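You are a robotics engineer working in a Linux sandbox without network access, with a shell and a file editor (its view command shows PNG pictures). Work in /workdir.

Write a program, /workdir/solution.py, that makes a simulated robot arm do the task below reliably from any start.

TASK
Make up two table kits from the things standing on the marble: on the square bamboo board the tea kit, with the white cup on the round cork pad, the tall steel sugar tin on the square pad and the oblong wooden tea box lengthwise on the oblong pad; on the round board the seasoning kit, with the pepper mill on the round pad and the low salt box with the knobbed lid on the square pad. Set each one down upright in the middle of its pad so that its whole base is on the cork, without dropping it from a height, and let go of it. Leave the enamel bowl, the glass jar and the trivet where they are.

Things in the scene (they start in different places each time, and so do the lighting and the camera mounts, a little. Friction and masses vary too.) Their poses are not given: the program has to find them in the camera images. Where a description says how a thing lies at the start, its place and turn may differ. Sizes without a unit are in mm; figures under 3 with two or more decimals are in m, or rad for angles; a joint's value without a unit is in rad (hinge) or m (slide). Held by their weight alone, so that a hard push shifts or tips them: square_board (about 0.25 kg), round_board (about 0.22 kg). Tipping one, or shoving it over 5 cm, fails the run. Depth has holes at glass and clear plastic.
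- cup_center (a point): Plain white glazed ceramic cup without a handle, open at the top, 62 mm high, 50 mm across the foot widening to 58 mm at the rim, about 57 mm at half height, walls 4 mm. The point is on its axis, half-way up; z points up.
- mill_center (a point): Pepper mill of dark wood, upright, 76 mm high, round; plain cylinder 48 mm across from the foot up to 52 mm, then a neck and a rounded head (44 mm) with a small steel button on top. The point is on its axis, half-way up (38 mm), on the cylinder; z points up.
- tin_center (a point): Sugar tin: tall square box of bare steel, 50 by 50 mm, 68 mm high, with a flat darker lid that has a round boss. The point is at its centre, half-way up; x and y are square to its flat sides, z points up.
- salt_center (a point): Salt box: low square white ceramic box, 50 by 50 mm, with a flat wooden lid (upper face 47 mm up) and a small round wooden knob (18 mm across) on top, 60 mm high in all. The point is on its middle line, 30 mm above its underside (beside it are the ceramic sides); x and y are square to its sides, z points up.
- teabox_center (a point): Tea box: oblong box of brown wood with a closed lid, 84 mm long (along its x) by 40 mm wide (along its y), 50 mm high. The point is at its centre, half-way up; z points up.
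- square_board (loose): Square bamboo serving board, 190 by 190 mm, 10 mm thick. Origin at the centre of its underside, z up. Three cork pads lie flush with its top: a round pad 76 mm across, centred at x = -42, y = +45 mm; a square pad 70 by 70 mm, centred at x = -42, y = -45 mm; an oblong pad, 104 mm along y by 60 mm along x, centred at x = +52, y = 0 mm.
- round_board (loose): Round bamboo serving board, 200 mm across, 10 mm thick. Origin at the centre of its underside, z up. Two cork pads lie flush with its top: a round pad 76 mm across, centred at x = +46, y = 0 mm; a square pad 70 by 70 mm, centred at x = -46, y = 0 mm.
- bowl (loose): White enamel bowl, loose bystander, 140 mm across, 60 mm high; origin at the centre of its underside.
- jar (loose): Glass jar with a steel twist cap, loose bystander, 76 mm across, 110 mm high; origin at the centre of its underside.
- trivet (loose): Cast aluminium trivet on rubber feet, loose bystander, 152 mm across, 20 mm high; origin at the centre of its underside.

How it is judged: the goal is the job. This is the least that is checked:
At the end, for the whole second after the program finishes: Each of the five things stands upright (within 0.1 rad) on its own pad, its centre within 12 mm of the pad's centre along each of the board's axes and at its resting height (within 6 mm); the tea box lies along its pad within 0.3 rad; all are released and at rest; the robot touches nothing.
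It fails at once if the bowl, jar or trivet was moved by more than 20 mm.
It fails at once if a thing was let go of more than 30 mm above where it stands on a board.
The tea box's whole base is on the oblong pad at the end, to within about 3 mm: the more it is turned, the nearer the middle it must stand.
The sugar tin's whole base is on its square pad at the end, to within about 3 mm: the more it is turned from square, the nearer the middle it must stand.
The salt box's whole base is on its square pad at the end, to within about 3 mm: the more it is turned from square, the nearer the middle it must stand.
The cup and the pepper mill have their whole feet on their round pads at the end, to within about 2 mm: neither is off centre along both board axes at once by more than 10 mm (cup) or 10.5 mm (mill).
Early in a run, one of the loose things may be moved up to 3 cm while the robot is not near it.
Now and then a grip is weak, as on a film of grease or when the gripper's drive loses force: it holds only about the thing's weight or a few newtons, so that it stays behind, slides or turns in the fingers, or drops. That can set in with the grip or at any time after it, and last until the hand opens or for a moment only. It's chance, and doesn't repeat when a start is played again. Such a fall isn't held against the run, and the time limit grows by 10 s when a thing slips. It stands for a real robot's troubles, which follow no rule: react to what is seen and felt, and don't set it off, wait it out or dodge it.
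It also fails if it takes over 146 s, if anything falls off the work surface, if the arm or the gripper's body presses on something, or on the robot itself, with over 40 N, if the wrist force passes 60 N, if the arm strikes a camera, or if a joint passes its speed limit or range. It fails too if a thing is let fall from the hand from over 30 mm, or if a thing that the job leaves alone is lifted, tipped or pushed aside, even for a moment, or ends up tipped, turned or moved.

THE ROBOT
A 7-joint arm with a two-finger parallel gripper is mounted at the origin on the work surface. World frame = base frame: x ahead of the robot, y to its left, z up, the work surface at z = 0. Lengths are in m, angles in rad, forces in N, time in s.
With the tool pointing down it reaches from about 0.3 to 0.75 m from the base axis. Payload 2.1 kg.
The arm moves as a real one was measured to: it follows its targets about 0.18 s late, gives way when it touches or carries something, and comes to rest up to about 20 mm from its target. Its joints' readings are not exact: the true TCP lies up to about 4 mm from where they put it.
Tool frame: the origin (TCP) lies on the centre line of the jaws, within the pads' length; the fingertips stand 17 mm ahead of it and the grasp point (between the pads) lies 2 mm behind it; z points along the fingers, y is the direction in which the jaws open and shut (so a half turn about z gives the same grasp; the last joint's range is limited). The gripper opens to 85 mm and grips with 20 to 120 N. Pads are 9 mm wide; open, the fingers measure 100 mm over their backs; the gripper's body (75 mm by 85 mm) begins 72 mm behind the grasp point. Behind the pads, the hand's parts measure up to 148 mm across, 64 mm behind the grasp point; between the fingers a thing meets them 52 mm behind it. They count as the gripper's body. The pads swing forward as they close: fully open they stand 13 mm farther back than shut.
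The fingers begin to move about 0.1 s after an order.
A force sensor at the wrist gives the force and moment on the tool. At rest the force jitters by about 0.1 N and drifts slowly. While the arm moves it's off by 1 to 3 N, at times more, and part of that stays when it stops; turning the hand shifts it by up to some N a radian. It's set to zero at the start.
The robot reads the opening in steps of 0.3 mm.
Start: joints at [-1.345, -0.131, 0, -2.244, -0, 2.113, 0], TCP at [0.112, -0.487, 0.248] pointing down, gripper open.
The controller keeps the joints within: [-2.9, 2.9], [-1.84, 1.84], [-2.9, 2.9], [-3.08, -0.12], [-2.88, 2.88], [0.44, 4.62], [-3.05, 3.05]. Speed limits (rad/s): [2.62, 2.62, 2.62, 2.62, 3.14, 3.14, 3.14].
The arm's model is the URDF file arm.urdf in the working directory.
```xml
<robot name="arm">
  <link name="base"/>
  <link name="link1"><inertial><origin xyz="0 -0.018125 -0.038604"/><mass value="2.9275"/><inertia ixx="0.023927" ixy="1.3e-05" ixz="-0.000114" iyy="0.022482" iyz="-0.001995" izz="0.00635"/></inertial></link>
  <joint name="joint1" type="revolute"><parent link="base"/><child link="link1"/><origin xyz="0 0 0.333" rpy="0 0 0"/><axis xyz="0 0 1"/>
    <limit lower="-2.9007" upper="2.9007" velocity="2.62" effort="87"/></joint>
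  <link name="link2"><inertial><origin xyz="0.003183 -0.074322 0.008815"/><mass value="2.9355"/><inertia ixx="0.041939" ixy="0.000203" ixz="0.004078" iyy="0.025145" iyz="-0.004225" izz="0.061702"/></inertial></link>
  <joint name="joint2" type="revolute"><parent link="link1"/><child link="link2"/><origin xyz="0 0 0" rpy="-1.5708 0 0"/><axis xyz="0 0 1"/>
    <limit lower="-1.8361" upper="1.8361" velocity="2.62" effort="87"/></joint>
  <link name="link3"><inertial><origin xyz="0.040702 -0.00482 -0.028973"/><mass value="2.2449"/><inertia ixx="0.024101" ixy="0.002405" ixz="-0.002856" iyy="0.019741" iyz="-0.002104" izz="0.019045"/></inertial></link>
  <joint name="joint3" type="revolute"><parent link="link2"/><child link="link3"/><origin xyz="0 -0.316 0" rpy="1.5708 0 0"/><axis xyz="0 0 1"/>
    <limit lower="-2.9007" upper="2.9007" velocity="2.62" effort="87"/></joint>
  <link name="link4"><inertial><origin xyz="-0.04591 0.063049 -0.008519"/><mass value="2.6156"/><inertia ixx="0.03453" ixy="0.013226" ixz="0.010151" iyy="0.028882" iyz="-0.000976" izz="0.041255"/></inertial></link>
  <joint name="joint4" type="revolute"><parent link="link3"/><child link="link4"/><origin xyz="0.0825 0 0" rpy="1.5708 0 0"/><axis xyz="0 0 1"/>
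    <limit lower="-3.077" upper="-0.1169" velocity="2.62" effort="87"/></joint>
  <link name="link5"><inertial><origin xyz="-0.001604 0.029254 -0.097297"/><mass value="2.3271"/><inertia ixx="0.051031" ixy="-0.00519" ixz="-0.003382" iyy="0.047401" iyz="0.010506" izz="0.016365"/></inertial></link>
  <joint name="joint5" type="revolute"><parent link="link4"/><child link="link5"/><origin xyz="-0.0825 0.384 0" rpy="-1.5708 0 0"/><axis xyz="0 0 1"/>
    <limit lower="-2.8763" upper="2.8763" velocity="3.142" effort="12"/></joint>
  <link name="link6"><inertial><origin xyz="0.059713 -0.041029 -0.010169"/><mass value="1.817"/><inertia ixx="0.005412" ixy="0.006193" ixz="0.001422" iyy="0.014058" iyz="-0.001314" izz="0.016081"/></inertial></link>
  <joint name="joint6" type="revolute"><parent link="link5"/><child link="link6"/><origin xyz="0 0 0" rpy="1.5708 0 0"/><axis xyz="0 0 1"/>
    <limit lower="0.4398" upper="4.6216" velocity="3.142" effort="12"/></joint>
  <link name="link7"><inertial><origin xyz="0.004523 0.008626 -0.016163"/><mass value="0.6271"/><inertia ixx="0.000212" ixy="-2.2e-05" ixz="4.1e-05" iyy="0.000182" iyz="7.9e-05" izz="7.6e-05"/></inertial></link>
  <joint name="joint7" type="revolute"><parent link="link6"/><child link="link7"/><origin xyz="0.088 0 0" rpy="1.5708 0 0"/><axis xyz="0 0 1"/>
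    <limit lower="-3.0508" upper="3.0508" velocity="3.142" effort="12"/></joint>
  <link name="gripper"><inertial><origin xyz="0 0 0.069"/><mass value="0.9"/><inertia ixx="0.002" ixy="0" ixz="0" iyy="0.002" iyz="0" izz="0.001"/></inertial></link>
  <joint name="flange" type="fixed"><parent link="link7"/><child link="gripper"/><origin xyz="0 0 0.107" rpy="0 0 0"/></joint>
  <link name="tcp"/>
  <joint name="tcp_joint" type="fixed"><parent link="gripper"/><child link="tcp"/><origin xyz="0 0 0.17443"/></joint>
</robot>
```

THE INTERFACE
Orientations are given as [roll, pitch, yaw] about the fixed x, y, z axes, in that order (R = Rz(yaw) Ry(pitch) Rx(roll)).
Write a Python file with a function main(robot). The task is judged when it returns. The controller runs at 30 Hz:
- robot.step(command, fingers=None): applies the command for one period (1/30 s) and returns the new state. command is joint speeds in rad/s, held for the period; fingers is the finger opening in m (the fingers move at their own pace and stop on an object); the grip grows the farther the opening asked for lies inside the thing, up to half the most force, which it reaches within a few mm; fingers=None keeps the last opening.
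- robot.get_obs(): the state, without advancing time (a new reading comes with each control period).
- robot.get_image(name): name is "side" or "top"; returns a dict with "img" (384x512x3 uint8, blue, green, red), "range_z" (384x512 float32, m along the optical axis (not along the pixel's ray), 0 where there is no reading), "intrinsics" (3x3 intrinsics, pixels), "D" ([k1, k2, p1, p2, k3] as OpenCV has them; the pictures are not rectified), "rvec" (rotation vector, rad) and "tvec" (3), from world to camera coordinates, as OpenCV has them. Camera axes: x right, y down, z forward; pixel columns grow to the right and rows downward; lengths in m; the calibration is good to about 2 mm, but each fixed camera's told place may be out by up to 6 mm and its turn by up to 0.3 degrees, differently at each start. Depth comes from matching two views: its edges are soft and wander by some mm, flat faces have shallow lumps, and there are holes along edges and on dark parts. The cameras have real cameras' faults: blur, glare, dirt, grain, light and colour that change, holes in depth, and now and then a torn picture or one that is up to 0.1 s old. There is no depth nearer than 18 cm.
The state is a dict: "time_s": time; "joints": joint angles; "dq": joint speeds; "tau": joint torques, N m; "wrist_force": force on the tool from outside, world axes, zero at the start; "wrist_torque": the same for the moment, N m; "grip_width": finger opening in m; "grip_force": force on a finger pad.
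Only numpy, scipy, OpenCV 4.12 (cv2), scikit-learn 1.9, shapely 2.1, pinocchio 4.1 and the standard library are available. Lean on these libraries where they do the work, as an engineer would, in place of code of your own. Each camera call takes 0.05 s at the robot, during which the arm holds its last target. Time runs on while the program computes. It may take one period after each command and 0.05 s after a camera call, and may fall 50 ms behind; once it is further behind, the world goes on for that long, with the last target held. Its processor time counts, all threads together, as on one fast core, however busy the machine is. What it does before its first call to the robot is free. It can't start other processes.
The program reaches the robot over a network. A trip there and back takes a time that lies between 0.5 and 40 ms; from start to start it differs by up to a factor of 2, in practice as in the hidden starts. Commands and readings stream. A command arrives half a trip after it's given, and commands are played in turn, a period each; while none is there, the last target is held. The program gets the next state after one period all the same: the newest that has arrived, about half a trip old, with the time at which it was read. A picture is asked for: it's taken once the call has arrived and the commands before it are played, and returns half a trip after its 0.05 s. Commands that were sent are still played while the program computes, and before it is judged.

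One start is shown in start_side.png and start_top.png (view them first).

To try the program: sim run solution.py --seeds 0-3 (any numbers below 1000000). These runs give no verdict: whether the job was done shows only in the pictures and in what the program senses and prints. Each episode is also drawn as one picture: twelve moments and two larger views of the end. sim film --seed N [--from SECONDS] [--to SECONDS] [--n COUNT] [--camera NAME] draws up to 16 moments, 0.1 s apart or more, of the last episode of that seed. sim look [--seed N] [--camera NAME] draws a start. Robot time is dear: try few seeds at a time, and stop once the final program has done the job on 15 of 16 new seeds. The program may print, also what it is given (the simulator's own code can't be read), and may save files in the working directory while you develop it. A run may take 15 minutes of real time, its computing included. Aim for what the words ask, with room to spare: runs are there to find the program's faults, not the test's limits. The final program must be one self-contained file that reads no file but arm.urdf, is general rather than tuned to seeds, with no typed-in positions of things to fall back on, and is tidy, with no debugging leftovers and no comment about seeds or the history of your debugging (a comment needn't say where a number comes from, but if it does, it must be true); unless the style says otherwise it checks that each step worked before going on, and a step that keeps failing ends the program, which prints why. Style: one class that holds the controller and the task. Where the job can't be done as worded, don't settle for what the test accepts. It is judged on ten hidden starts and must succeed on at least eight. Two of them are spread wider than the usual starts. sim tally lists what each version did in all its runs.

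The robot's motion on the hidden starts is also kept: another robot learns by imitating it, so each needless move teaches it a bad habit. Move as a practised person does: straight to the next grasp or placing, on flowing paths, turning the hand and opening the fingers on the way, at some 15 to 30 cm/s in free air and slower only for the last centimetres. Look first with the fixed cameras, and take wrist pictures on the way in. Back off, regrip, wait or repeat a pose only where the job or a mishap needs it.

View /workdir/start_side.png

View /workdir/start_top.png

```bash
cd /workdir; ls -la; sim --help; sim run --help; sim look --help; sim film --help; nproc; python3 -V; diff <(cat arm.urdf | wc -l) /dev/null
```

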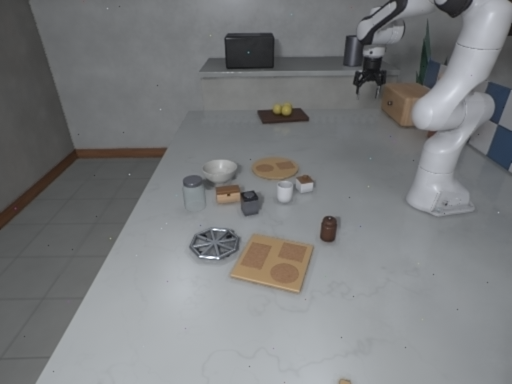

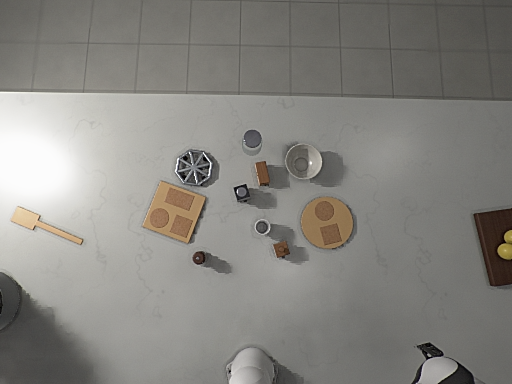

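```text
total 412
drwxr-xr-x  3 agent agent   4096 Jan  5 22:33 .
drwxr-xr-x 23 root  root    4096 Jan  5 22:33 ..
-rw-r--r--  1 agent agent   3549 Jan  1  1970 arm.urdf
drwxr-xr-x  2 agent agent   4096 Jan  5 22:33 pics
-rw-r--r--  1 agent agent 176953 Jan  1  1970 start_side.png
-rw-r--r--  1 agent agent 224347 Jan  1  1970 start_top.png
usage: sim [-h] {run,look,film,tally} ...

positional arguments:
  {run,look,film,tally}

options:
  -h, --help            show this help message and exit
usage: sim run [-h] [--seeds SEEDS] [--film] program

positional arguments:
  program

options:
  -h, --help     show this help message and exit
  --seeds SEEDS
  --film
usage: sim look [-h] [--seed SEED] [--camera CAMERA]

options:
  -h, --help       show this help message and exit
  --seed SEED
  --camera CAMERA
usage: sim film [-h] [--seed SEED] [--from START] [--to STOP] [--n N]
                [--camera CAMERA]

options:
  -h, --help       show this help message and exit
  --seed SEED
  --from START
  --to STOP
  --n N
  --camera CAMERA
4
Python 3.13.15
1d0
< 27
```

```bash
cd /workdir; mkdir -p dev data; cat > dev/grab.py <<'E'
import numpy as np, pickle, time, os
def main(robot):
    out={'obs':robot.get_obs(),'top':[],'side':[]}
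    for i in range(6):
        for c in ('top','side'):
            out[c].append(robot.get_image(c))
    print(robot.get_obs())
    for c in ('top','side'):
        print(c,{k:v for k,v in out[c][0].items() if k not in('img','range_z')})
    n='data/g_%d.pkl'%time.time_ns()
    pickle.dump(out,open(n,'wb')); print(n, os.getcwd())
E
time sim run dev/grab.py --seeds 0-3; ls data pics; sim look --seed 1
```

```text
seed 0: ran (1.94 s)
  peaks (forces smoothed over 0.04 s; joint_speed as a share of its limit): {'wrist_N': 0.05, 'joint_speed': 0.0}
  printed:
    {'time_s': 0.6417, 'joints': array([-1.34499860e+00, -1.31871481e-01,  1.48292028e-05, -2.24677791e+00,
           -2.13356651e-05,  2.11252396e+00,  1.04612989e-05]), 'dq': array([ 2.33085208e-04,  3.05677100e-04,  1.22268213e-04,  6.25229007e-05,
            3.15968241e-04, -1.89836538e-04,  2.81453450e-04]), 'tau': array([ -0.05996654, -26.51396935,  -0.13660118,  23.56281839,
             0.71318774,   2.51114767,   0.03894387]), 'wrist_force': array([-0.11610798, -0.02991915,  0.17679711]), 'wrist_torque': array([ 0.00134196,  0.00375918, -0.01850866]), 'grip_force': 0.0, 'grip_width': 0.085365}
    top {'intrinsics': array([[314.928,   0.   , 248.756],
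           [  0.   , 314.112, 193.3  ],
           [  0.   ,   0.   ,   1.   ]]), 'D': array([-0.05142,  0.05377, -0.00019,  0.00067, -0.01749]), 'rvec': array([ 2.14286827, -2.15834159,  0.15196754]), 'tvec': array([0.02037372, 0.62964049, 1.10880461])}
    side {'intrinsics': array([[341.14133333,   0.        , 255.5       ],
           [  0.        , 341.14133333, 191.5       ],
           [  0.        ,   0.        ,   1.        ]]), 'D': array([-0.05,  0.06,  0.  ,  0.  ,  0.  ]), 'rvec': array([-0.02790664,  2.71388856, -1.56204939]), 'tvec': array([0.62918743, 0.04915018, 1.18665929])}
    data/g_1799188611800549255.pkl /workdir
seed 1: ran (1.93 s)
  peaks (forces smoothed over 0.04 s; joint_speed as a share of its limit): {'wrist_N': 0.05, 'joint_speed': 0.0}
  printed:
    {'time_s': 0.6333, 'joints': array([-1.34501878e+00, -1.31900511e-01, -2.47238459e-05, -2.24679002e+00,
           -1.19476846e-06,  2.11252370e+00, -5.59076468e-06]), 'dq': array([-4.11138951e-04,  8.51754563e-06, -1.95153029e-04, -4.19397627e-04,
           -2.38211922e-04,  8.19024275e-04,  7.11996009e-04]), 'tau': array([ 2.39230512e-03, -2.64919507e+01, -1.11606565e-01,  2.35649938e+01,
            6.80438497e-01,  2.45267890e+00,  7.24659894e-02]), 'wrist_force': array([-0.05770842,  0.13801219, -0.04261383]), 'wrist_torque': array([-0.00410019, -0.01127901,  0.00826636]), 'grip_force': 0.0, 'grip_width': 0.085365}
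    top {'intrinsics': array([[314.928,   0.   , 248.756],
           [  0.   , 314.112, 193.3  ],
           [  0.   ,   0.   ,   1.   ]]), 'D': array([-0.05142,  0.05377, -0.00019,  0.00067, -0.01749]), 'rvec': array([ 2.12185841, -2.1652805 ,  0.15616255]), 'tvec': array([0.04325355, 0.6247278 , 1.12644081])}
    side {'intrinsics': array([[341.14133333,   0.        , 255.5       ],
           [  0.        , 341.14133333, 191.5       ],
           [  0.        ,   0.        ,   1.        ]]), 'D': array([-0.05,  0.06,  0.  ,  0.  ,  0.  ]), 'rvec': array([-0.03583806, -2.72127992,  1.5510524 ]), 'tvec': array([0.62596972, 0.01601187, 1.20880287])}
    data/g_1799188611979957043.pkl /workdir
seed 2: ran (1.93 s)
  peaks (forces smoothed over 0.04 s; joint_speed as a share of its limit): {'wrist_N': 0.05, 'joint_speed': 0.0}
  printed:
    {'time_s': 0.6333, 'joints': array([-1.34499280e+00, -1.31872933e-01,  8.40078223e-06, -2.24679308e+00,
            7.54432317e-06,  2.11249450e+00,  2.42143982e-05]), 'dq': array([ 0.00021037, -0.00033395,  0.00026763, -0.00024347, -0.00023743,
            0.00037116,  0.00029257]), 'tau': array([-4.94372960e-02, -2.65366994e+01, -1.11863900e-01,  2.35553708e+01,
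            7.18331160e-01,  2.49749693e+00, -1.63899417e-02]), 'wrist_force': array([0.04224501, 0.10646751, 0.04788315]), 'wrist_torque': array([-0.00302713,  0.01018209, -0.00092408]), 'grip_force': 0.0, 'grip_width': 0.085365}
    top {'intrinsics': array([[314.928,   0.   , 248.756],
           [  0.   , 314.112, 193.3  ],
           [  0.   ,   0.   ,   1.   ]]), 'D': array([-0.05142,  0.05377, -0.00019,  0.00067, -0.01749]), 'rvec': array([ 2.17673119, -2.14129484,  0.18251787]), 'tvec': array([0.00731029, 0.63268169, 1.13371122])}
    side {'intrinsics': array([[341.14133333,   0.        , 255.5       ],
           [  0.        , 341.14133333, 191.5       ],
           [  0.        ,   0.        ,   1.        ]]), 'D': array([-0.05,  0.06,  0.  ,  0.  ,  0.  ]), 'rvec': array([ 0.02977284, -2.73028536,  1.53947116]), 'tvec': array([0.64408136, 0.04503192, 1.21169618])}
    data/g_1799188611942679527.pkl /workdir
seed 3: ran (1.95 s)
  peaks (forces smoothed over 0.04 s; joint_speed as a share of its limit): {'wrist_N': 0.05, 'joint_speed': 0.0}
  printed:
    {'time_s': 0.65, 'joints': array([-1.34501533e+00, -1.31890258e-01, -3.45231457e-06, -2.24677980e+00,
           -2.65729867e-05,  2.11255706e+00, -1.65669689e-06]), 'dq': array([-2.48189999e-04, -8.96678491e-05,  1.75345974e-04, -1.62208799e-05,
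            3.85527808e-04, -5.07251292e-04, -3.33437862e-04]), 'tau': array([  0.05708586, -26.56053818,  -0.15130253,  23.56184873,
             0.71167841,   2.51979297,   0.04505722]), 'wrist_force': array([-0.22330079, -0.00336243, -0.08946183]), 'wrist_torque': array([-0.0065144 , -0.00966543,  0.00931846]), 'grip_force': 0.0, 'grip_width': 0.085365}
    top {'intrinsics': array([[314.928,   0.   , 248.756],
           [  0.   , 314.112, 193.3  ],
           [  0.   ,   0.   ,   1.   ]]), 'D': array([-0.05142,  0.05377, -0.00019,  0.00067, -0.01749]), 'rvec': array([ 2.18370644, -2.13433786,  0.11233199]), 'tvec': array([0.0279145 , 0.61146895, 1.15072066])}
    side {'intrinsics': array([[341.14133333,   0.        , 255.5       ],
           [  0.        , 341.14133333, 191.5       ],
           [  0.        ,   0.        ,   1.        ]]), 'D': array([-0.05,  0.06,  0.  ,  0.  ,  0.  ]), 'rvec': array([-0.01736858,  2.69930113, -1.60260991]), 'tvec': array([0.61322201, 0.0640413 , 1.20436267])}
    data/g_1799188611561673754.pkl /workdir
4 run
data:
g_1799188611561673754.pkl
g_1799188611800549255.pkl
g_1799188611942679527.pkl
g_1799188611979957043.pkl

pics:
picture: /workdir/pics/look_1.png

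real	0m6.506s
user	0m0.029s
sys	0m0.000s
```

```bash
cd /workdir; rm data/*; cat > dev/grab.py <<'E'
import numpy as np, pickle, time, os
def main(robot):
    out={'obs':robot.get_obs(),'top':[],'side':[]}
    for i in range(5):
        for c in ('top','side'):
            out[c].append(robot.get_image(c))
    n='data/g_%d.pkl'%time.time_ns()
    pickle.dump(out,open(n,'wb')); print(n)
E
cat > dev/ren.py <<'E'
import sys,re,os
s=None
for l in sys.stdin:
    m=re.match(r'seed (\d+)',l)
    if m: s=m.group(1)
    m=re.search(r'(data/(\w)_\d+.pkl)',l)
    if m: os.rename(m.group(1),'data/%s%s.pkl'%(m.group(2),s))
    else: print(l,end='')
E
sim run dev/grab.py --seeds 0-15 | python3 dev/ren.py | tail -2; ls data
cat > dev/v1.py <<'E'
import pickle,cv2,numpy as np
T=[]
for s in range(16):
    d=pickle.load(open(f'data/g{s}.pkl','rb'))
    T.append(d['top'][0]['img'])
cv2.imwrite('pics/a.png',np.vstack([np.hstack(T[i*4:i*4+4]) for i in range(4)]))
E
python3 dev/v1.py
```

View /workdir/pics/a.png

View /workdir/pics/look_1.png

```text
  printed:
16 run
g0.pkl
g1.pkl
g10.pkl
g11.pkl
g12.pkl
g13.pkl
g14.pkl
g15.pkl
g2.pkl
g3.pkl
g4.pkl
g5.pkl
g6.pkl
g7.pkl
g8.pkl
g9.pkl
```

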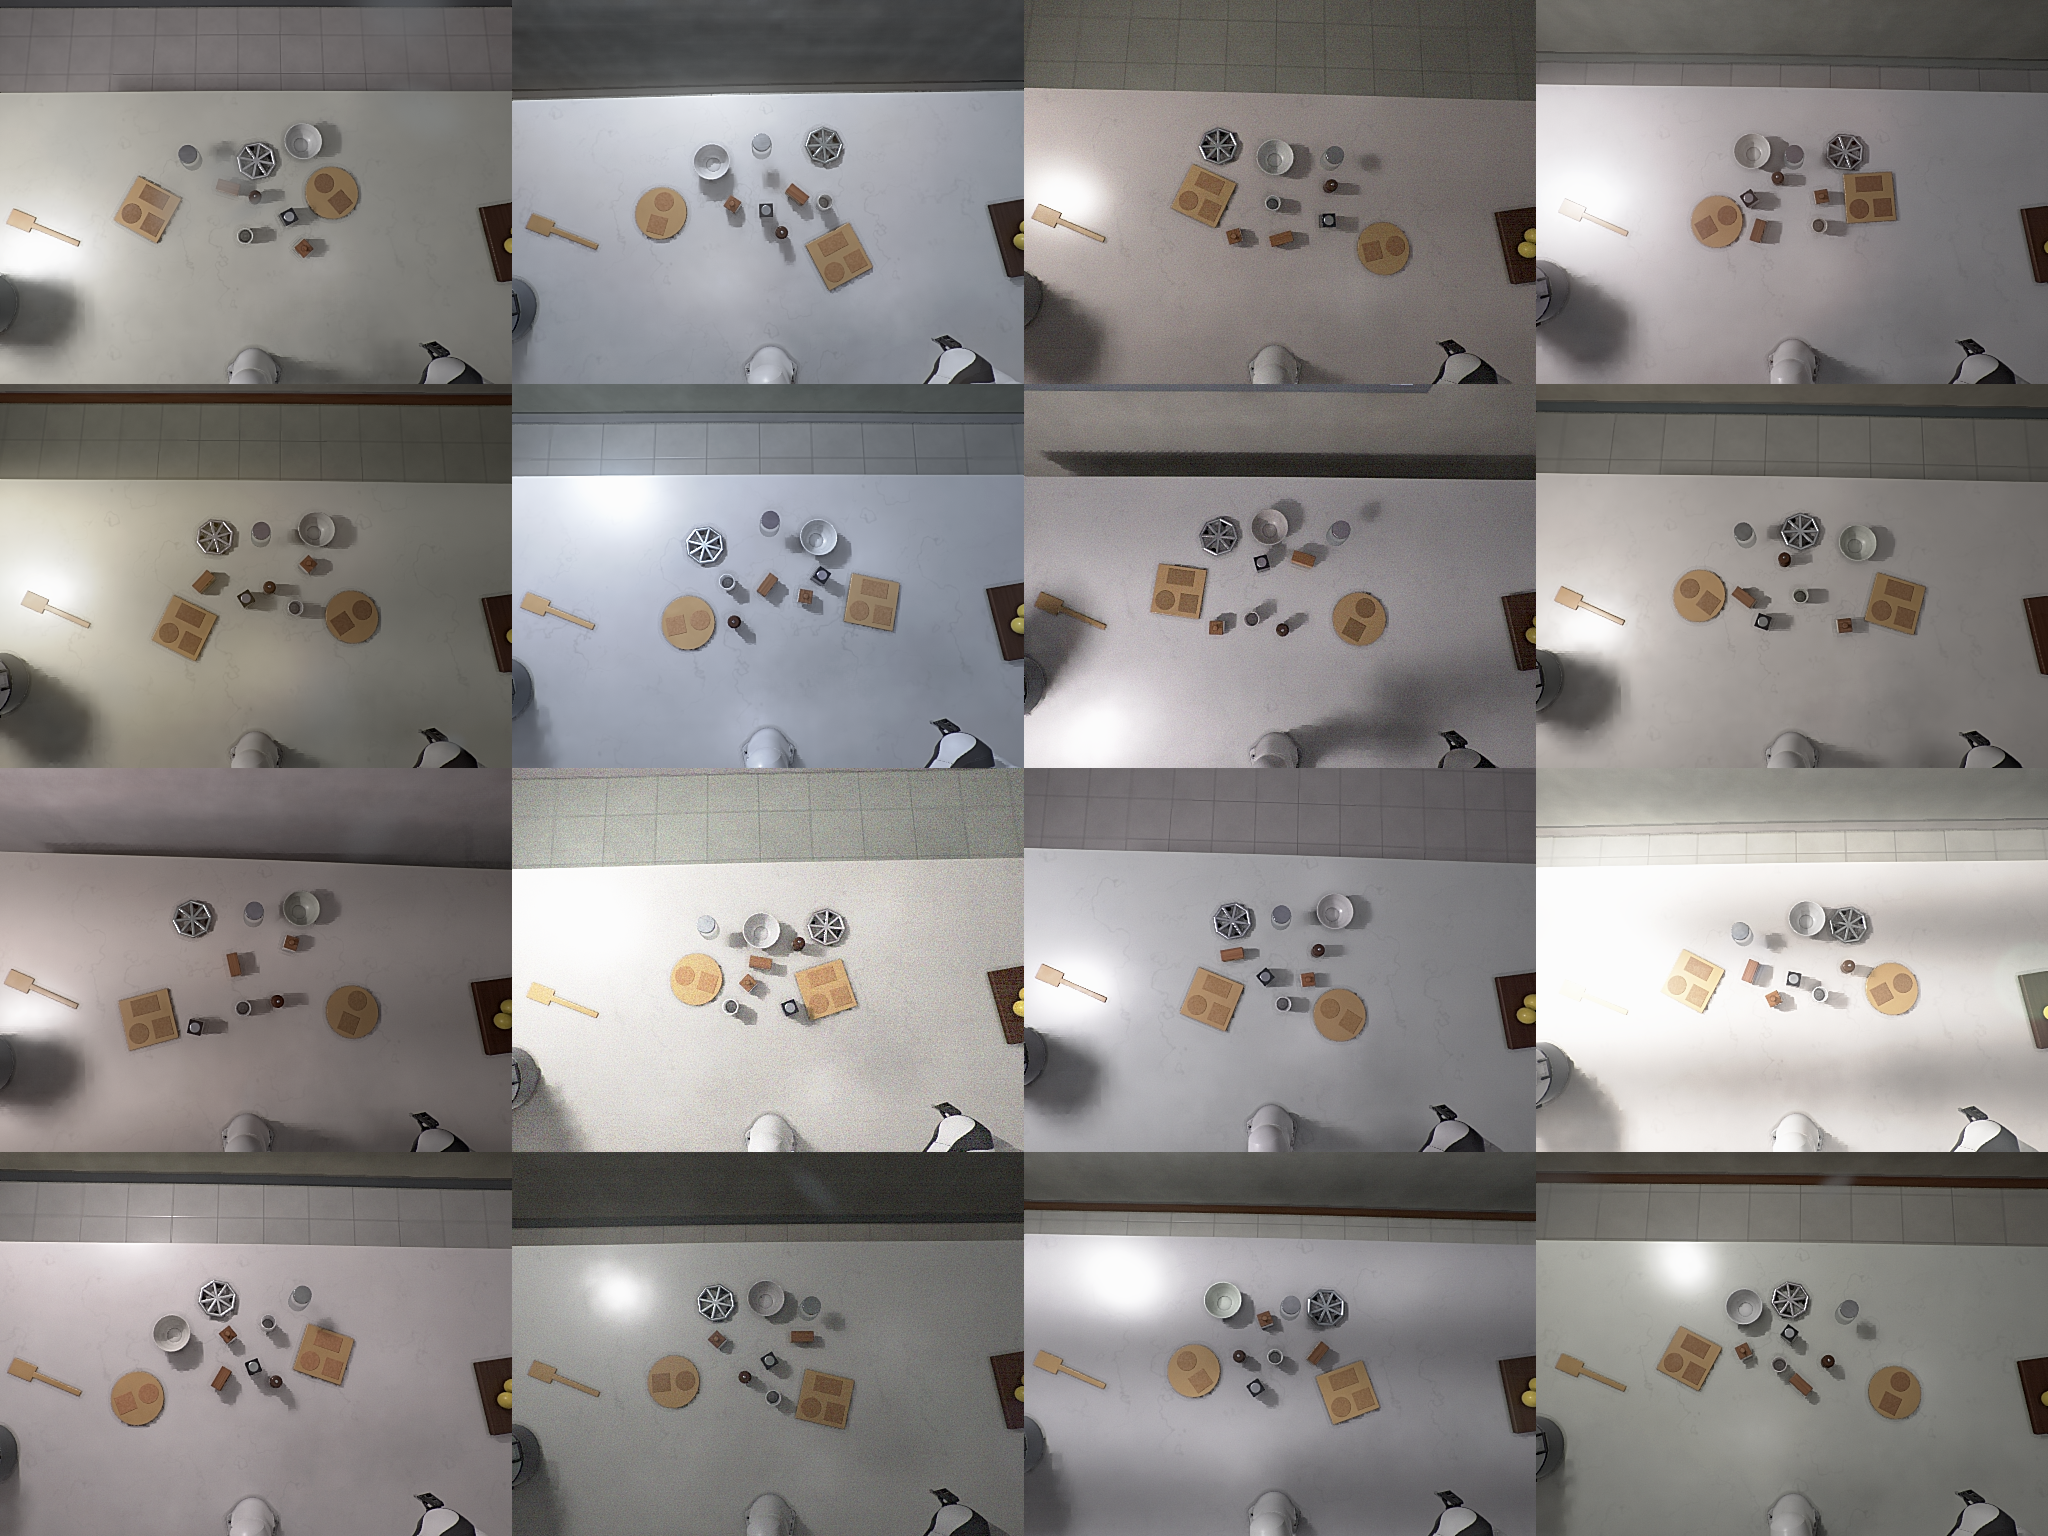

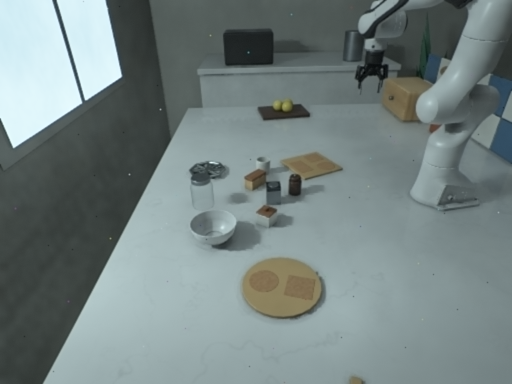

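```bash
cd /workdir; cat > dev/common.py <<'E'
import pickle,cv2,numpy as np
def load(s): return pickle.load(open(f'/workdir/data/g{s}.pkl','rb'))
def rays(im):
    u,v=np.meshgrid(np.arange(512.),np.arange(384.))
    p=cv2.undistortPoints(np.stack([u,v],-1).reshape(-1,1,2),im['intrinsics'],im['D']).reshape(384,512,2)
    return np.dstack([p,np.ones((384,512))])
def cloud(im,z=None):
    R=cv2.Rodrigues(im['rvec'])[0]; z=im['range_z'] if z is None else z
    P=(rays(im)*z[...,None]-im['tvec'])@R
    P[z==0]=np.nan
    return P
E
cat > dev/v2.py <<'E'
from common import *
rows=[]
for s in (0,9,11):
    d=load(s); r=[]
    for c,(x,y) in (('top',(110,110)),('side',(140,130))):
        im=d[c][0];P=cloud(im)
        R=cv2.Rodrigues(im['rvec'])[0];print(s,c,-R.T@im['tvec'])
        h=P[...,2]
        col=cv2.applyColorMap(np.clip((np.nan_to_num(h)+.01)/.1*255,0,255).astype('u1'),cv2.COLORMAP_TURBO); col[np.isnan(h)]=0
        f=lambda a:cv2.resize(a[y:y+170,x:x+280],None,fx=3.5,fy=3.5,interpolation=cv2.INTER_NEAREST)
        r.append(np.hstack([f(im['img']),f(col)]))
        H=np.array([cloud(i)[...,2] for i in d[c]])
        m=(P[...,0]>.2)&(P[...,0]<.8)&(abs(P[...,1])<.55)&(abs(h)<.015)
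        A=np.c_[P[m][:,:2],np.ones(m.sum())];k=np.linalg.lstsq(A,h[m],rcond=None)[0]
        print('plane',k,'res',np.std(h[m]-A@k),'temporal',np.nanmedian(np.nanstd(H[:,m],0)))
    rows.append(r)
cv2.imwrite('/workdir/pics/a.png',np.vstack([r[0] for r in rows]));cv2.imwrite('/workdir/pics/b.png',np.vstack([r[1] for r in rows]))
E
python3 dev/v2.py
```

View /workdir/pics/a.png

View /workdir/pics/b.png

```text
0 top [0.47041885 0.01915156 1.18517898]
plane [0.00246259 0.00162218 0.00321781] res 0.003946026027196804 temporal 0.002528504995218997
0 side [0.62994549 1.00794437 0.627431  ]
plane [ 0.00176366  0.00162955 -0.00212873] res 0.00435637225377871 temporal 0.0013161681484786208
9 top [0.46327876 0.02902849 1.21093037]
plane [ 0.00424192 -0.00086545  0.00104672] res 0.004280877002795214 temporal 0.0025909979876720434
9 side [0.64305889 1.0244753  0.65010098]
plane [ 0.00505992 -0.00372755 -0.01201355] res 0.0041770851005717355 temporal 0.0013437776418172209
11 top [0.45987444 0.02158142 1.21679295]
plane [ 0.00147266 -0.00146553 -0.00342273] res 0.004993144907230375 temporal 0.0026050669341779378
11 side [0.63669103 1.0058615  0.66998387]
plane [0.00314719 0.00199108 0.00139693] res 0.004108091270850243 temporal 0.0013822894317573784
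```

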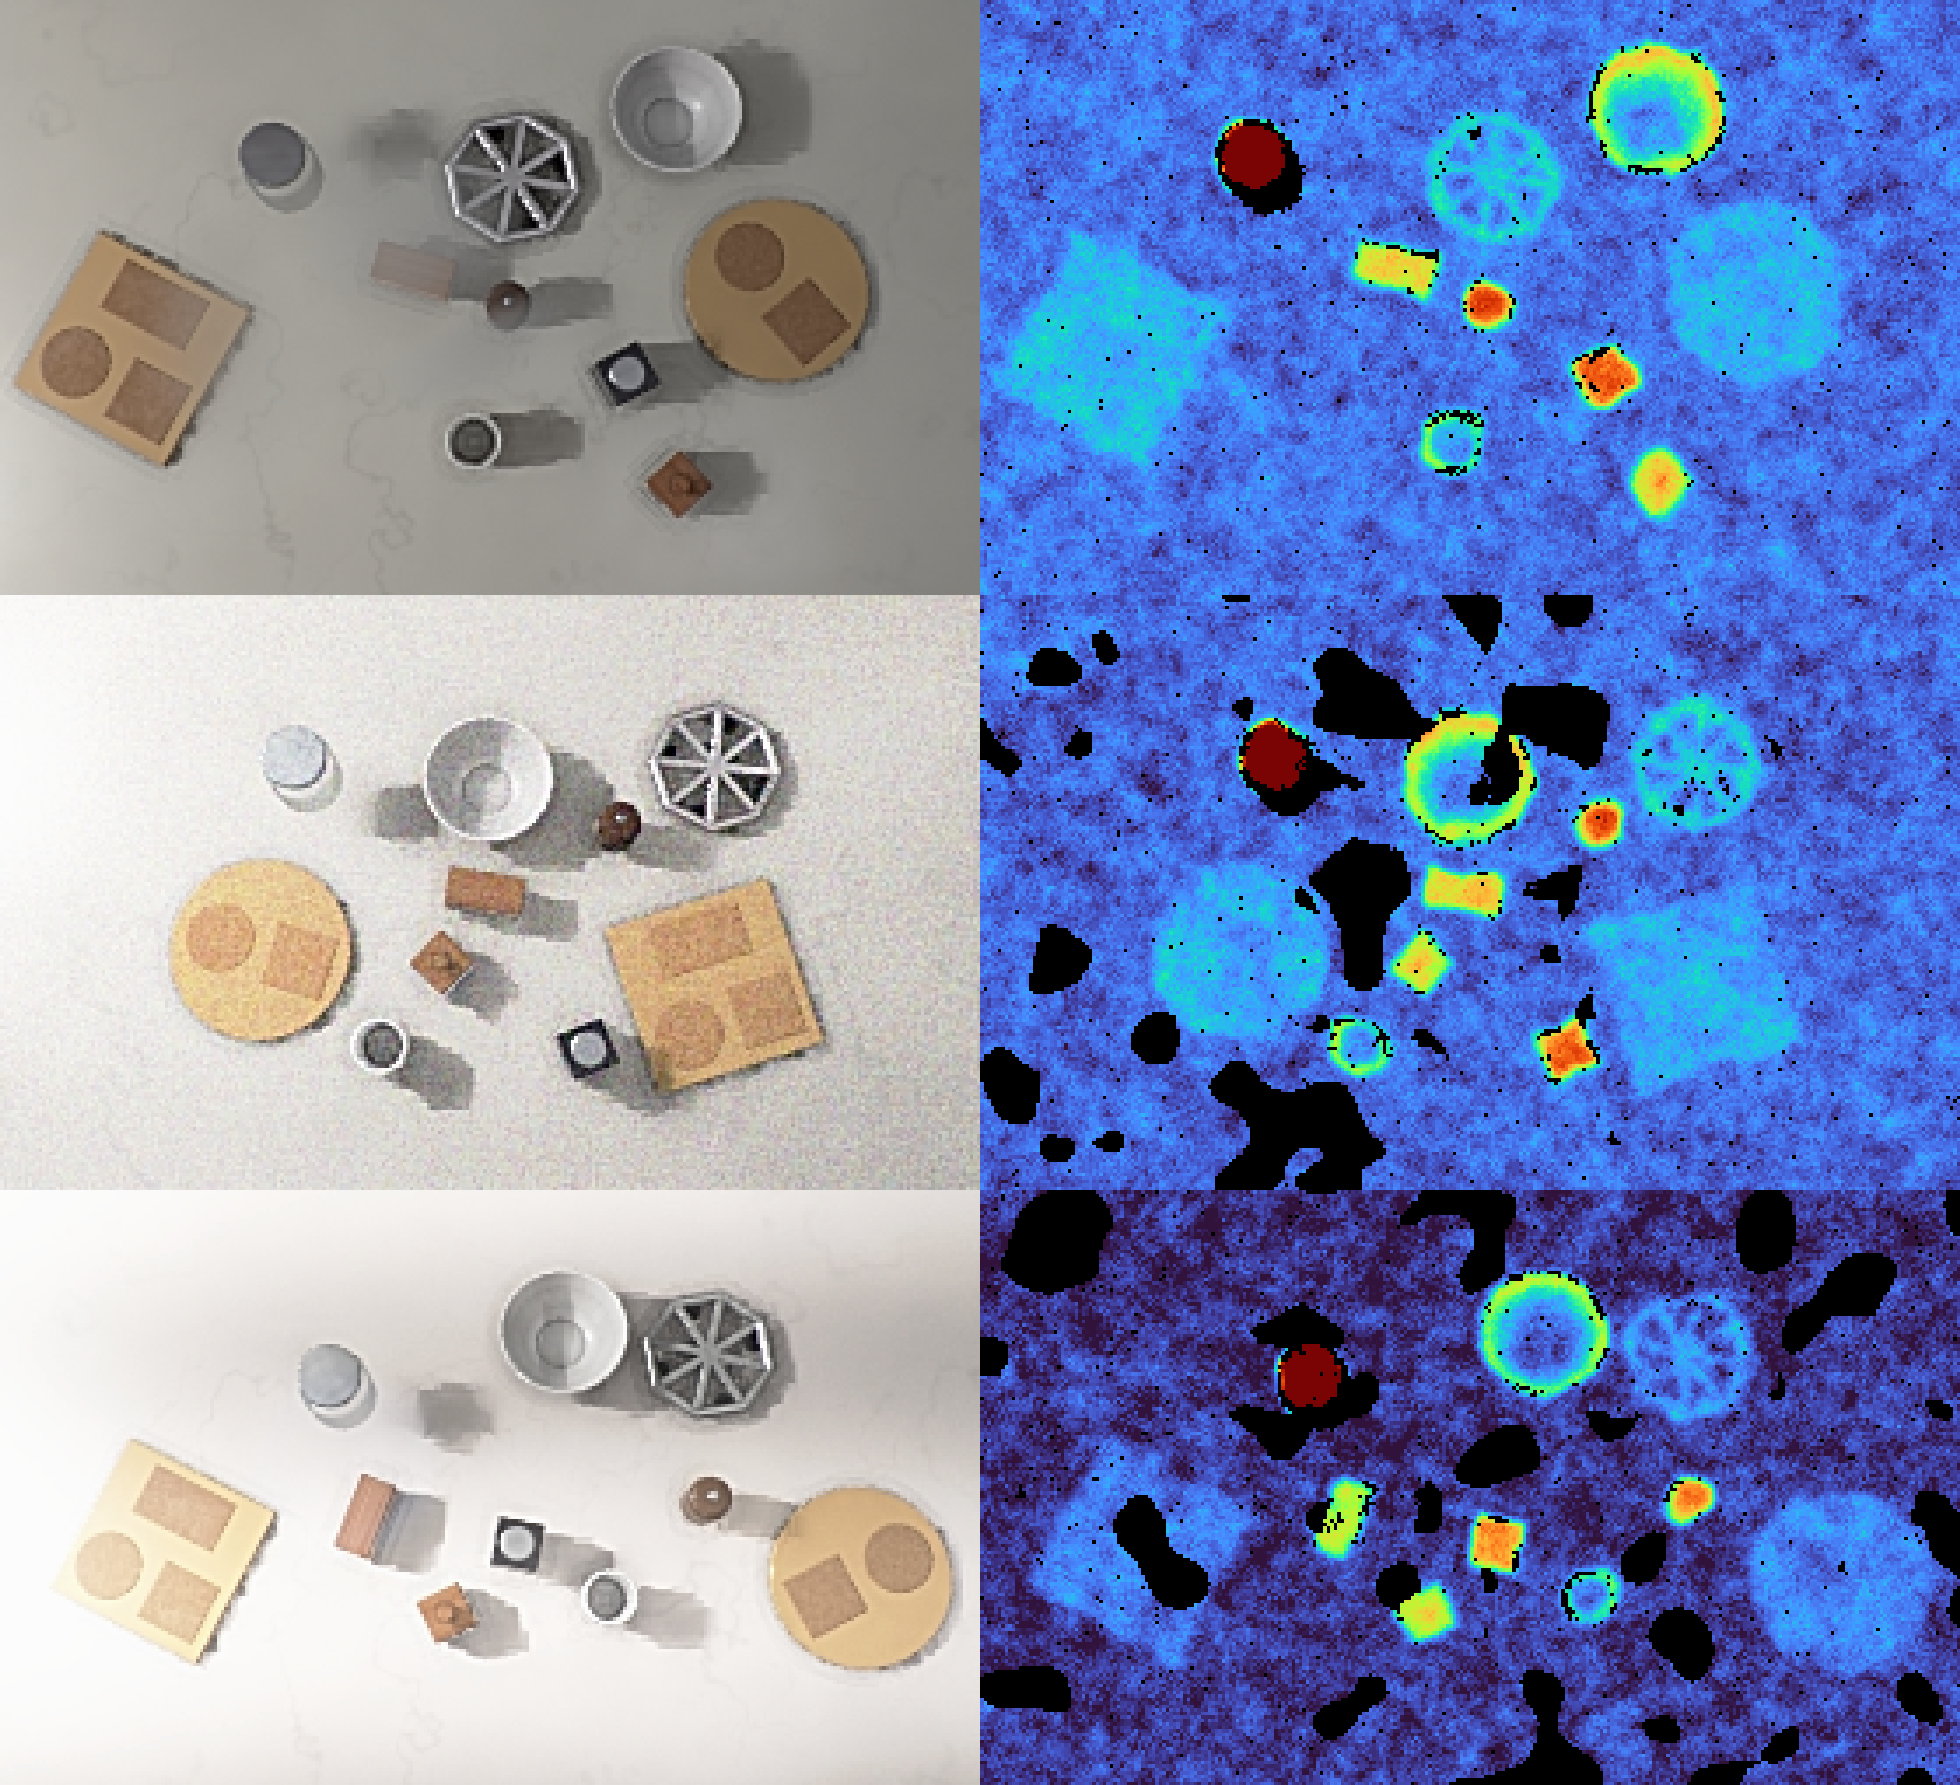

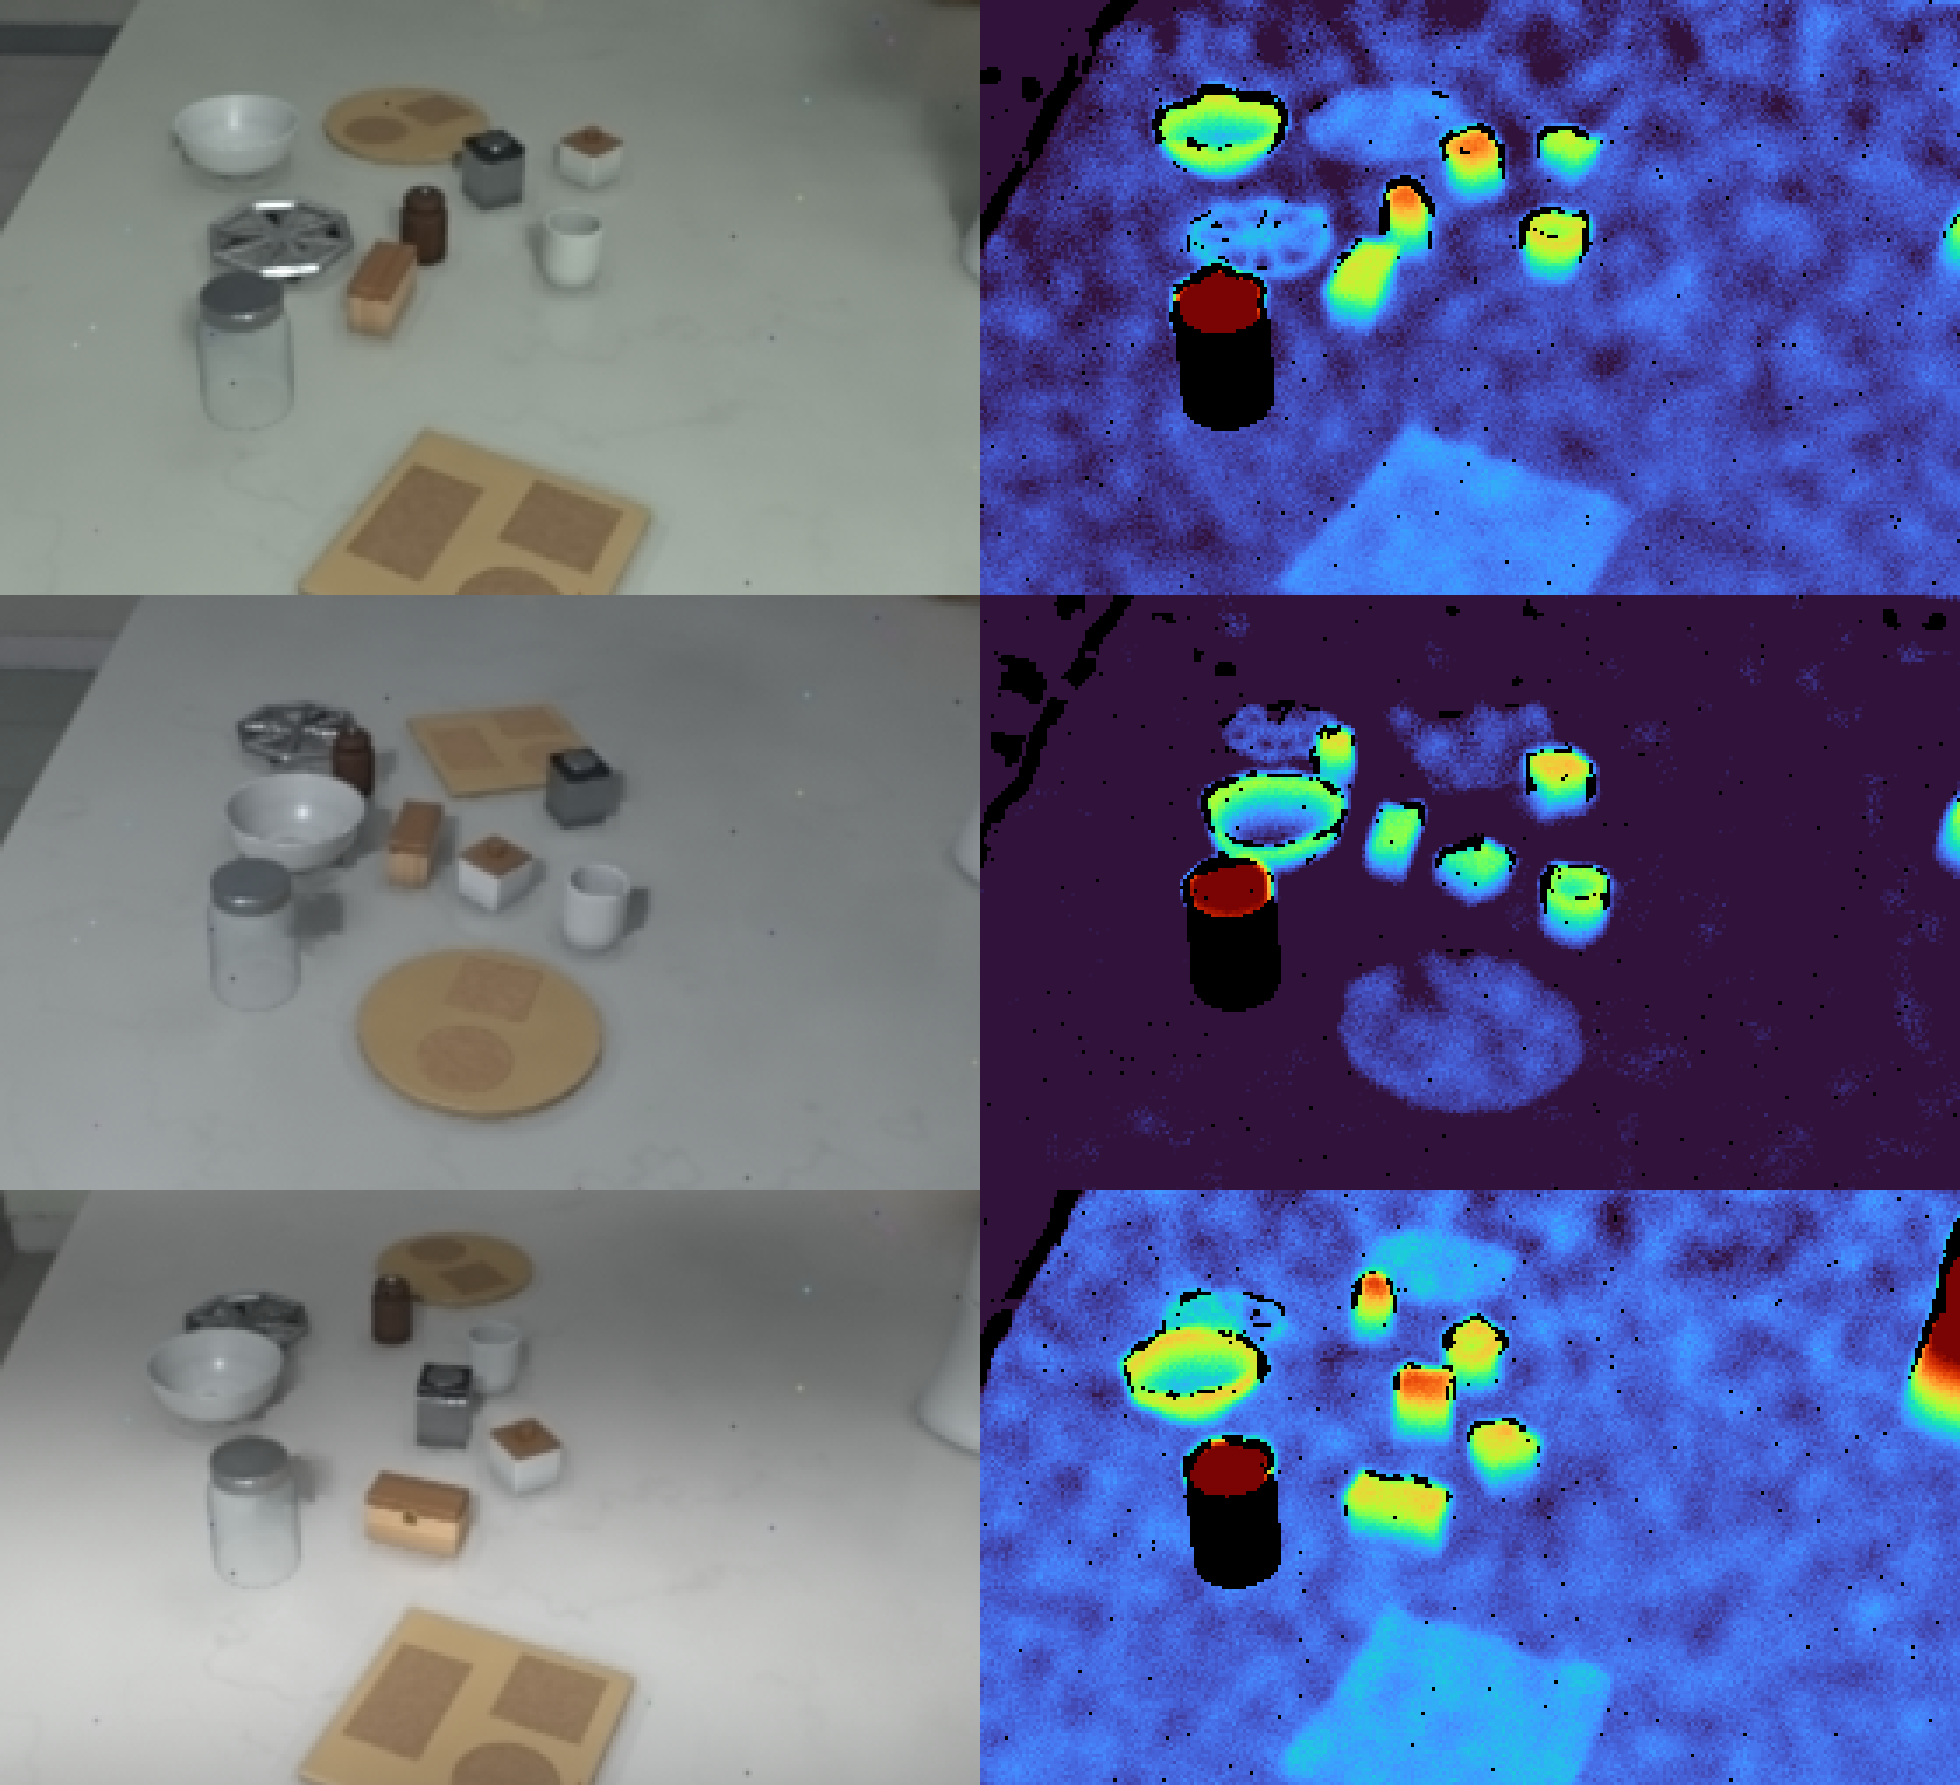

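```bash
cd /workdir; cat > dev/ident.py <<'E'
import numpy as np, pickle, time, pinocchio as pin
m=pin.buildModelFromUrdf('arm.urdf');d=m.createData();F=m.getFrameId('tcp')
def fk(q):
    pin.framesForwardKinematics(m,d,q);return d.oMf[F].copy()
def ik(q,p,R):
    q=q.copy()
    for i in range(4):
        T=fk(q);e=np.r_[p-T.translation,pin.log3(R@T.rotation.T)]
        J=pin.computeFrameJacobian(m,d,q,F,pin.LOCAL_WORLD_ALIGNED)
        J=np.vstack([J,np.eye(7)[2]]);q+=np.linalg.solve(J,np.r_[e,-q[2]])
    return q
def main(robot):
    o=robot.get_obs();qt=o['joints'].copy();log=[];pics=[]
    T=fk(qt);a=np.r_[T.translation,pin.rpy.matrixToRpy(T.rotation)[2]];print(a)
    def snap(): pics.append((robot.get_obs(),robot.get_image('top'),robot.get_image('side')))
    snap()
    for b,dur,f in [((.5,0,.25,0),3,.085),((.5,0,.15,0),1,0),((.45,.27,.18,.7),1.6,.085),((.45,.27,.15,.7),1.2,.04),((.62,-.1,.16,-.8),2,.085),((.42,-.28,.15,-1.2),1.6,.07),((.425,-.275,.15,-1.2),.5,.085)]:
        b=np.array(b);n=int(dur*30)
        for i in range(1,n+25):
            s=min(i/n,1);s=s**3*(10-15*s+6*s*s);x=a+(b-a)*s
            q=ik(qt,x[:3],pin.rpy.rpyToMatrix(np.pi,0,x[3]))
            o=robot.step((q-qt)*30,f if i>n else None);qt=q;log.append((qt,o,f if i>n else np.nan))
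        a=b;snap()
        print(np.round((fk(o['joints']).translation-b[:3])*1e3,1),np.round((o['joints']-qt)*1e3,1))
    n='data/i_%d.pkl'%time.time_ns()
    pickle.dump((log,pics),open(n,'wb')); print(n)
E
sim run dev/ident.py --seeds 0-2 | python3 dev/ren.py
python3 -c "import matplotlib; print(matplotlib.__version__)"
cat > dev/v3.py <<'E'
from common import *
for s in range(16):
    d=load(s);o=''
    for c in ('top','side'):
        Z=np.array([i['range_z'] for i in d[c]]);ok=Z>0
        z=Z.sum(0)/np.maximum(ok.sum(0),1);im=d[c][0];P=cloud(im,z);h=P[...,2]
        R=cv2.Rodrigues(im['rvec'])[0];C=-R.T@im['tvec'];r=rays(im)@R;G=C-r*(C[2]/r[...,2:])
        reg=(G[...,0]>.1)&(G[...,0]<.85)&(abs(G[...,1])<.65)&(r[...,2]<0)
        m=reg&(abs(h-np.nanmedian(h[reg]))<.012)
        for _ in range(3):
            A=np.c_[P[m][:,:2]-[.5,0],np.ones(m.sum())];k=np.linalg.lstsq(A,h[m],rcond=None)[0]
            res=h-((P[...,:2]-[.5,0])@k[:2]+k[2]);m=reg&(abs(res)<.008)
        o+=f' {c} {np.round(k*1e3,1)} holes {1-ok[0][reg].mean():.3f} {1-ok.any(0)[reg].mean():.3f} '+str([int(i['img'].mean()) for i in d[c]])
    print(s,o)
E
python3 dev/v3.py
```

```text
seed 0: ran (18.66 s)
  peaks (forces smoothed over 0.04 s; joint_speed as a share of its limit): {'wrist_N': 1.16, 'joint_speed': 0.38}
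  printed:
    [ 0.11168598 -0.48613259  0.24727005 -1.34502227]
    [-5.   0.9 -3.8] [ -3.5 -12.2   5.6 -24.1   0.   13.7  22.6]
    [-0.8  1.  -3.8] [-3.6 12.8  5.6  8.2  0.  -9.1 22.6]
    [-3.2  1.2 -3.8] [ -1.6  -9.1   6.7 -26.   -0.   30.7  24.5]
    [-3.7  1.  -1.3] [ -1.6   1.7   6.7   1.2   0.  -10.3  24.5]
    [-2.7  0.2 -3.8] [  6.2 -10.6  -6.4 -29.7   0.   31.3 -19.4]
    [ 3.2 -0.5 -5.2] [  9.5  27.4  -6.7  23.8  -0.  -13.6  17.7]
    [ 1.  -1.7 -5.1] [ -0.4  23.5  -1.3  18.9  -0.  -11.7   4. ]
seed 1: ran (18.64 s)
  peaks (forces smoothed over 0.04 s; joint_speed as a share of its limit): {'wrist_N': 1.17, 'joint_speed': 0.38}
  printed:
    [ 0.1116843  -0.48614058  0.24725048 -1.34498073]
    [-5.   0.9 -3.7] [ -3.6 -12.3   5.7 -24.1  -0.   13.6  22.7]
    [-0.8  1.1 -3.8] [-3.6 12.8  5.6  8.2 -0.  -9.1 22.7]
    [-3.2  1.2 -3.7] [ -1.6  -9.2   6.7 -25.9  -0.   30.6  24.5]
    [-3.7  1.  -1.2] [ -1.6   1.6   6.8   1.3   0.  -10.4  24.5]
    [-2.6  0.1 -3.8] [  6.1 -10.6  -6.4 -29.6   0.1  31.2 -19.3]
    [ 3.3 -0.4 -5.2] [  9.5  27.4  -6.6  23.8   0.1 -13.7  17.8]
    [ 1.  -1.6 -5.1] [ -0.4  23.5  -1.2  18.9   0.  -11.8   4.1]
seed 2: ran (18.65 s)
  peaks (forces smoothed over 0.04 s; joint_speed as a share of its limit): {'wrist_N': 1.16, 'joint_speed': 0.38}
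  printed:
    [ 0.11170959 -0.4861522   0.24726386 -1.34492689]
    [-5.   0.9 -3.8] [ -3.6 -12.3   5.6 -24.1   0.   13.6  22.6]
    [-0.8  1.  -3.8] [-3.6 12.8  5.6  8.2  0.  -9.2 22.7]
    [-3.2  1.2 -3.7] [ -1.6  -9.2   6.7 -26.   -0.   30.6  24.6]
    [-3.7  1.  -1.3] [ -1.7   1.7   6.7   1.2  -0.  -10.4  24.6]
    [-2.7  0.1 -3.8] [  6.1 -10.7  -6.4 -29.7  -0.   31.2 -19.3]
    [ 3.2 -0.5 -5.2] [  9.5  27.3  -6.6  23.8   0.  -13.7  17.7]
    [ 1.  -1.7 -5.1] [ -0.5  23.5  -1.2  18.9  -0.  -11.8   4.1]
seed 0 drawn, picture: /workdir/pics/film_23_0.png
seed 1 drawn, picture: /workdir/pics/film_23_1.png
seed 2 drawn, picture: /workdir/pics/film_23_2.png
3 run
0  top [0.2 1.4 3.9] holes 0.015 0.003 [131, 132, 131, 131, 131] side [-3.4  2.  -2.9] holes 0.022 0.013 [119, 119, 118, 120, 118]
1  top [-1.3  5.1  2.6] holes 0.050 0.002 [137, 138, 136, 137, 137] side [-2.1 -1.4  0.6] holes 0.019 0.008 [125, 123, 125, 126, 127]
2  top [ 3.8  0.5 -3.9] holes 0.018 0.003 [114, 116, 116, 115, 115] side [ 6.   1.5 -6.1] holes 0.018 0.007 [118, 118, 116, 120, 118]
3  top [ 1.1 -3.3  0.9] holes 0.030 0.002 [129, 128, 128, 129, 128] side [ 1.9 -6.1  5.8] holes 0.019 0.008 [98, 98, 98, 98, 98]
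4  top [ -1.3  -0.3 -10.6] holes 0.034 0.002 [114, 115, 116, 115, 114] side [-2.   2.2 -5.2] holes 0.017 0.009 [85, 86, 87, 86, 87]
5  top [1.  0.3 0. ] holes 0.030 0.002 [150, 149, 150, 150, 151] side [ 1.4  2.  -0.1] holes 0.016 0.007 [165, 165, 165, 165, 165]
6  top [ 1.4 -4.4 -2.1] holes 0.035 0.003 [129, 128, 127, 127, 128] side [ 4.9 -1.2  2.4] holes 0.017 0.007 [130, 134, 131, 136, 136]
7  top [ 4.4 -1.3 -1.9] holes 0.014 0.003 [126, 125, 125, 125, 125] side [ 0.3 -0.9 -0.5] holes 0.020 0.012 [143, 145, 144, 146, 146]
8  top [0.3 0.1 4.5] holes 0.017 0.002 [114, 114, 113, 110, 111] side [-1.8 -3.3  2.9] holes 0.017 0.009 [126, 131, 129, 131, 131]
9  top [ 2.  -0.5  2.5] holes 0.096 0.003 [188, 188, 187, 187, 187] side [ -2.2   3.6 -14. ] holes 0.023 0.012 [117, 119, 119, 119, 119]
10  top [-0.9  3.5  2.7] holes 0.016 0.002 [137, 137, 137, 137, 137] side [-2.2  3.3 -3.2] holes 0.018 0.010 [96, 94, 95, 94, 96]
11  top [-2.1 -0.9 -4.3] holes 0.127 0.002 [199, 193, 195, 205, 200] side [0.1 1.  1.7] holes 0.020 0.012 [130, 134, 127, 131, 143]
12  top [ 2.3  3.3 -8.9] holes 0.016 0.003 [137, 136, 137, 137, 137] side [-0.5 -1.   1.9] holes 0.017 0.007 [102, 103, 101, 96, 96]
13  top [3.6 0.2 0.6] holes 0.020 0.003 [107, 108, 108, 108, 108] side [-3.9  0.5  5.1] holes 0.018 0.008 [85, 84, 85, 85, 84]
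14  top [ 0.7 -0.8  2.9] holes 0.014 0.002 [125, 130, 135, 134, 135] side [ 2.1 -2.5  2. ] holes 0.019 0.009 [159, 158, 158, 159, 161]
15  top [-1.6  2.3  1.1] holes 0.014 0.003 [117, 117, 117, 117, 118] side [-2.   0.1 -2. ] holes 0.016 0.008 [105, 104, 104, 105, 106]
Traceback (most recent call last):
  File "<string>", line 1, in <module>
    import matplotlib; print(matplotlib.__version__)
    ^^^^^^^^^^^^^^^^^
ModuleNotFoundError: No module named 'matplotlib'
```

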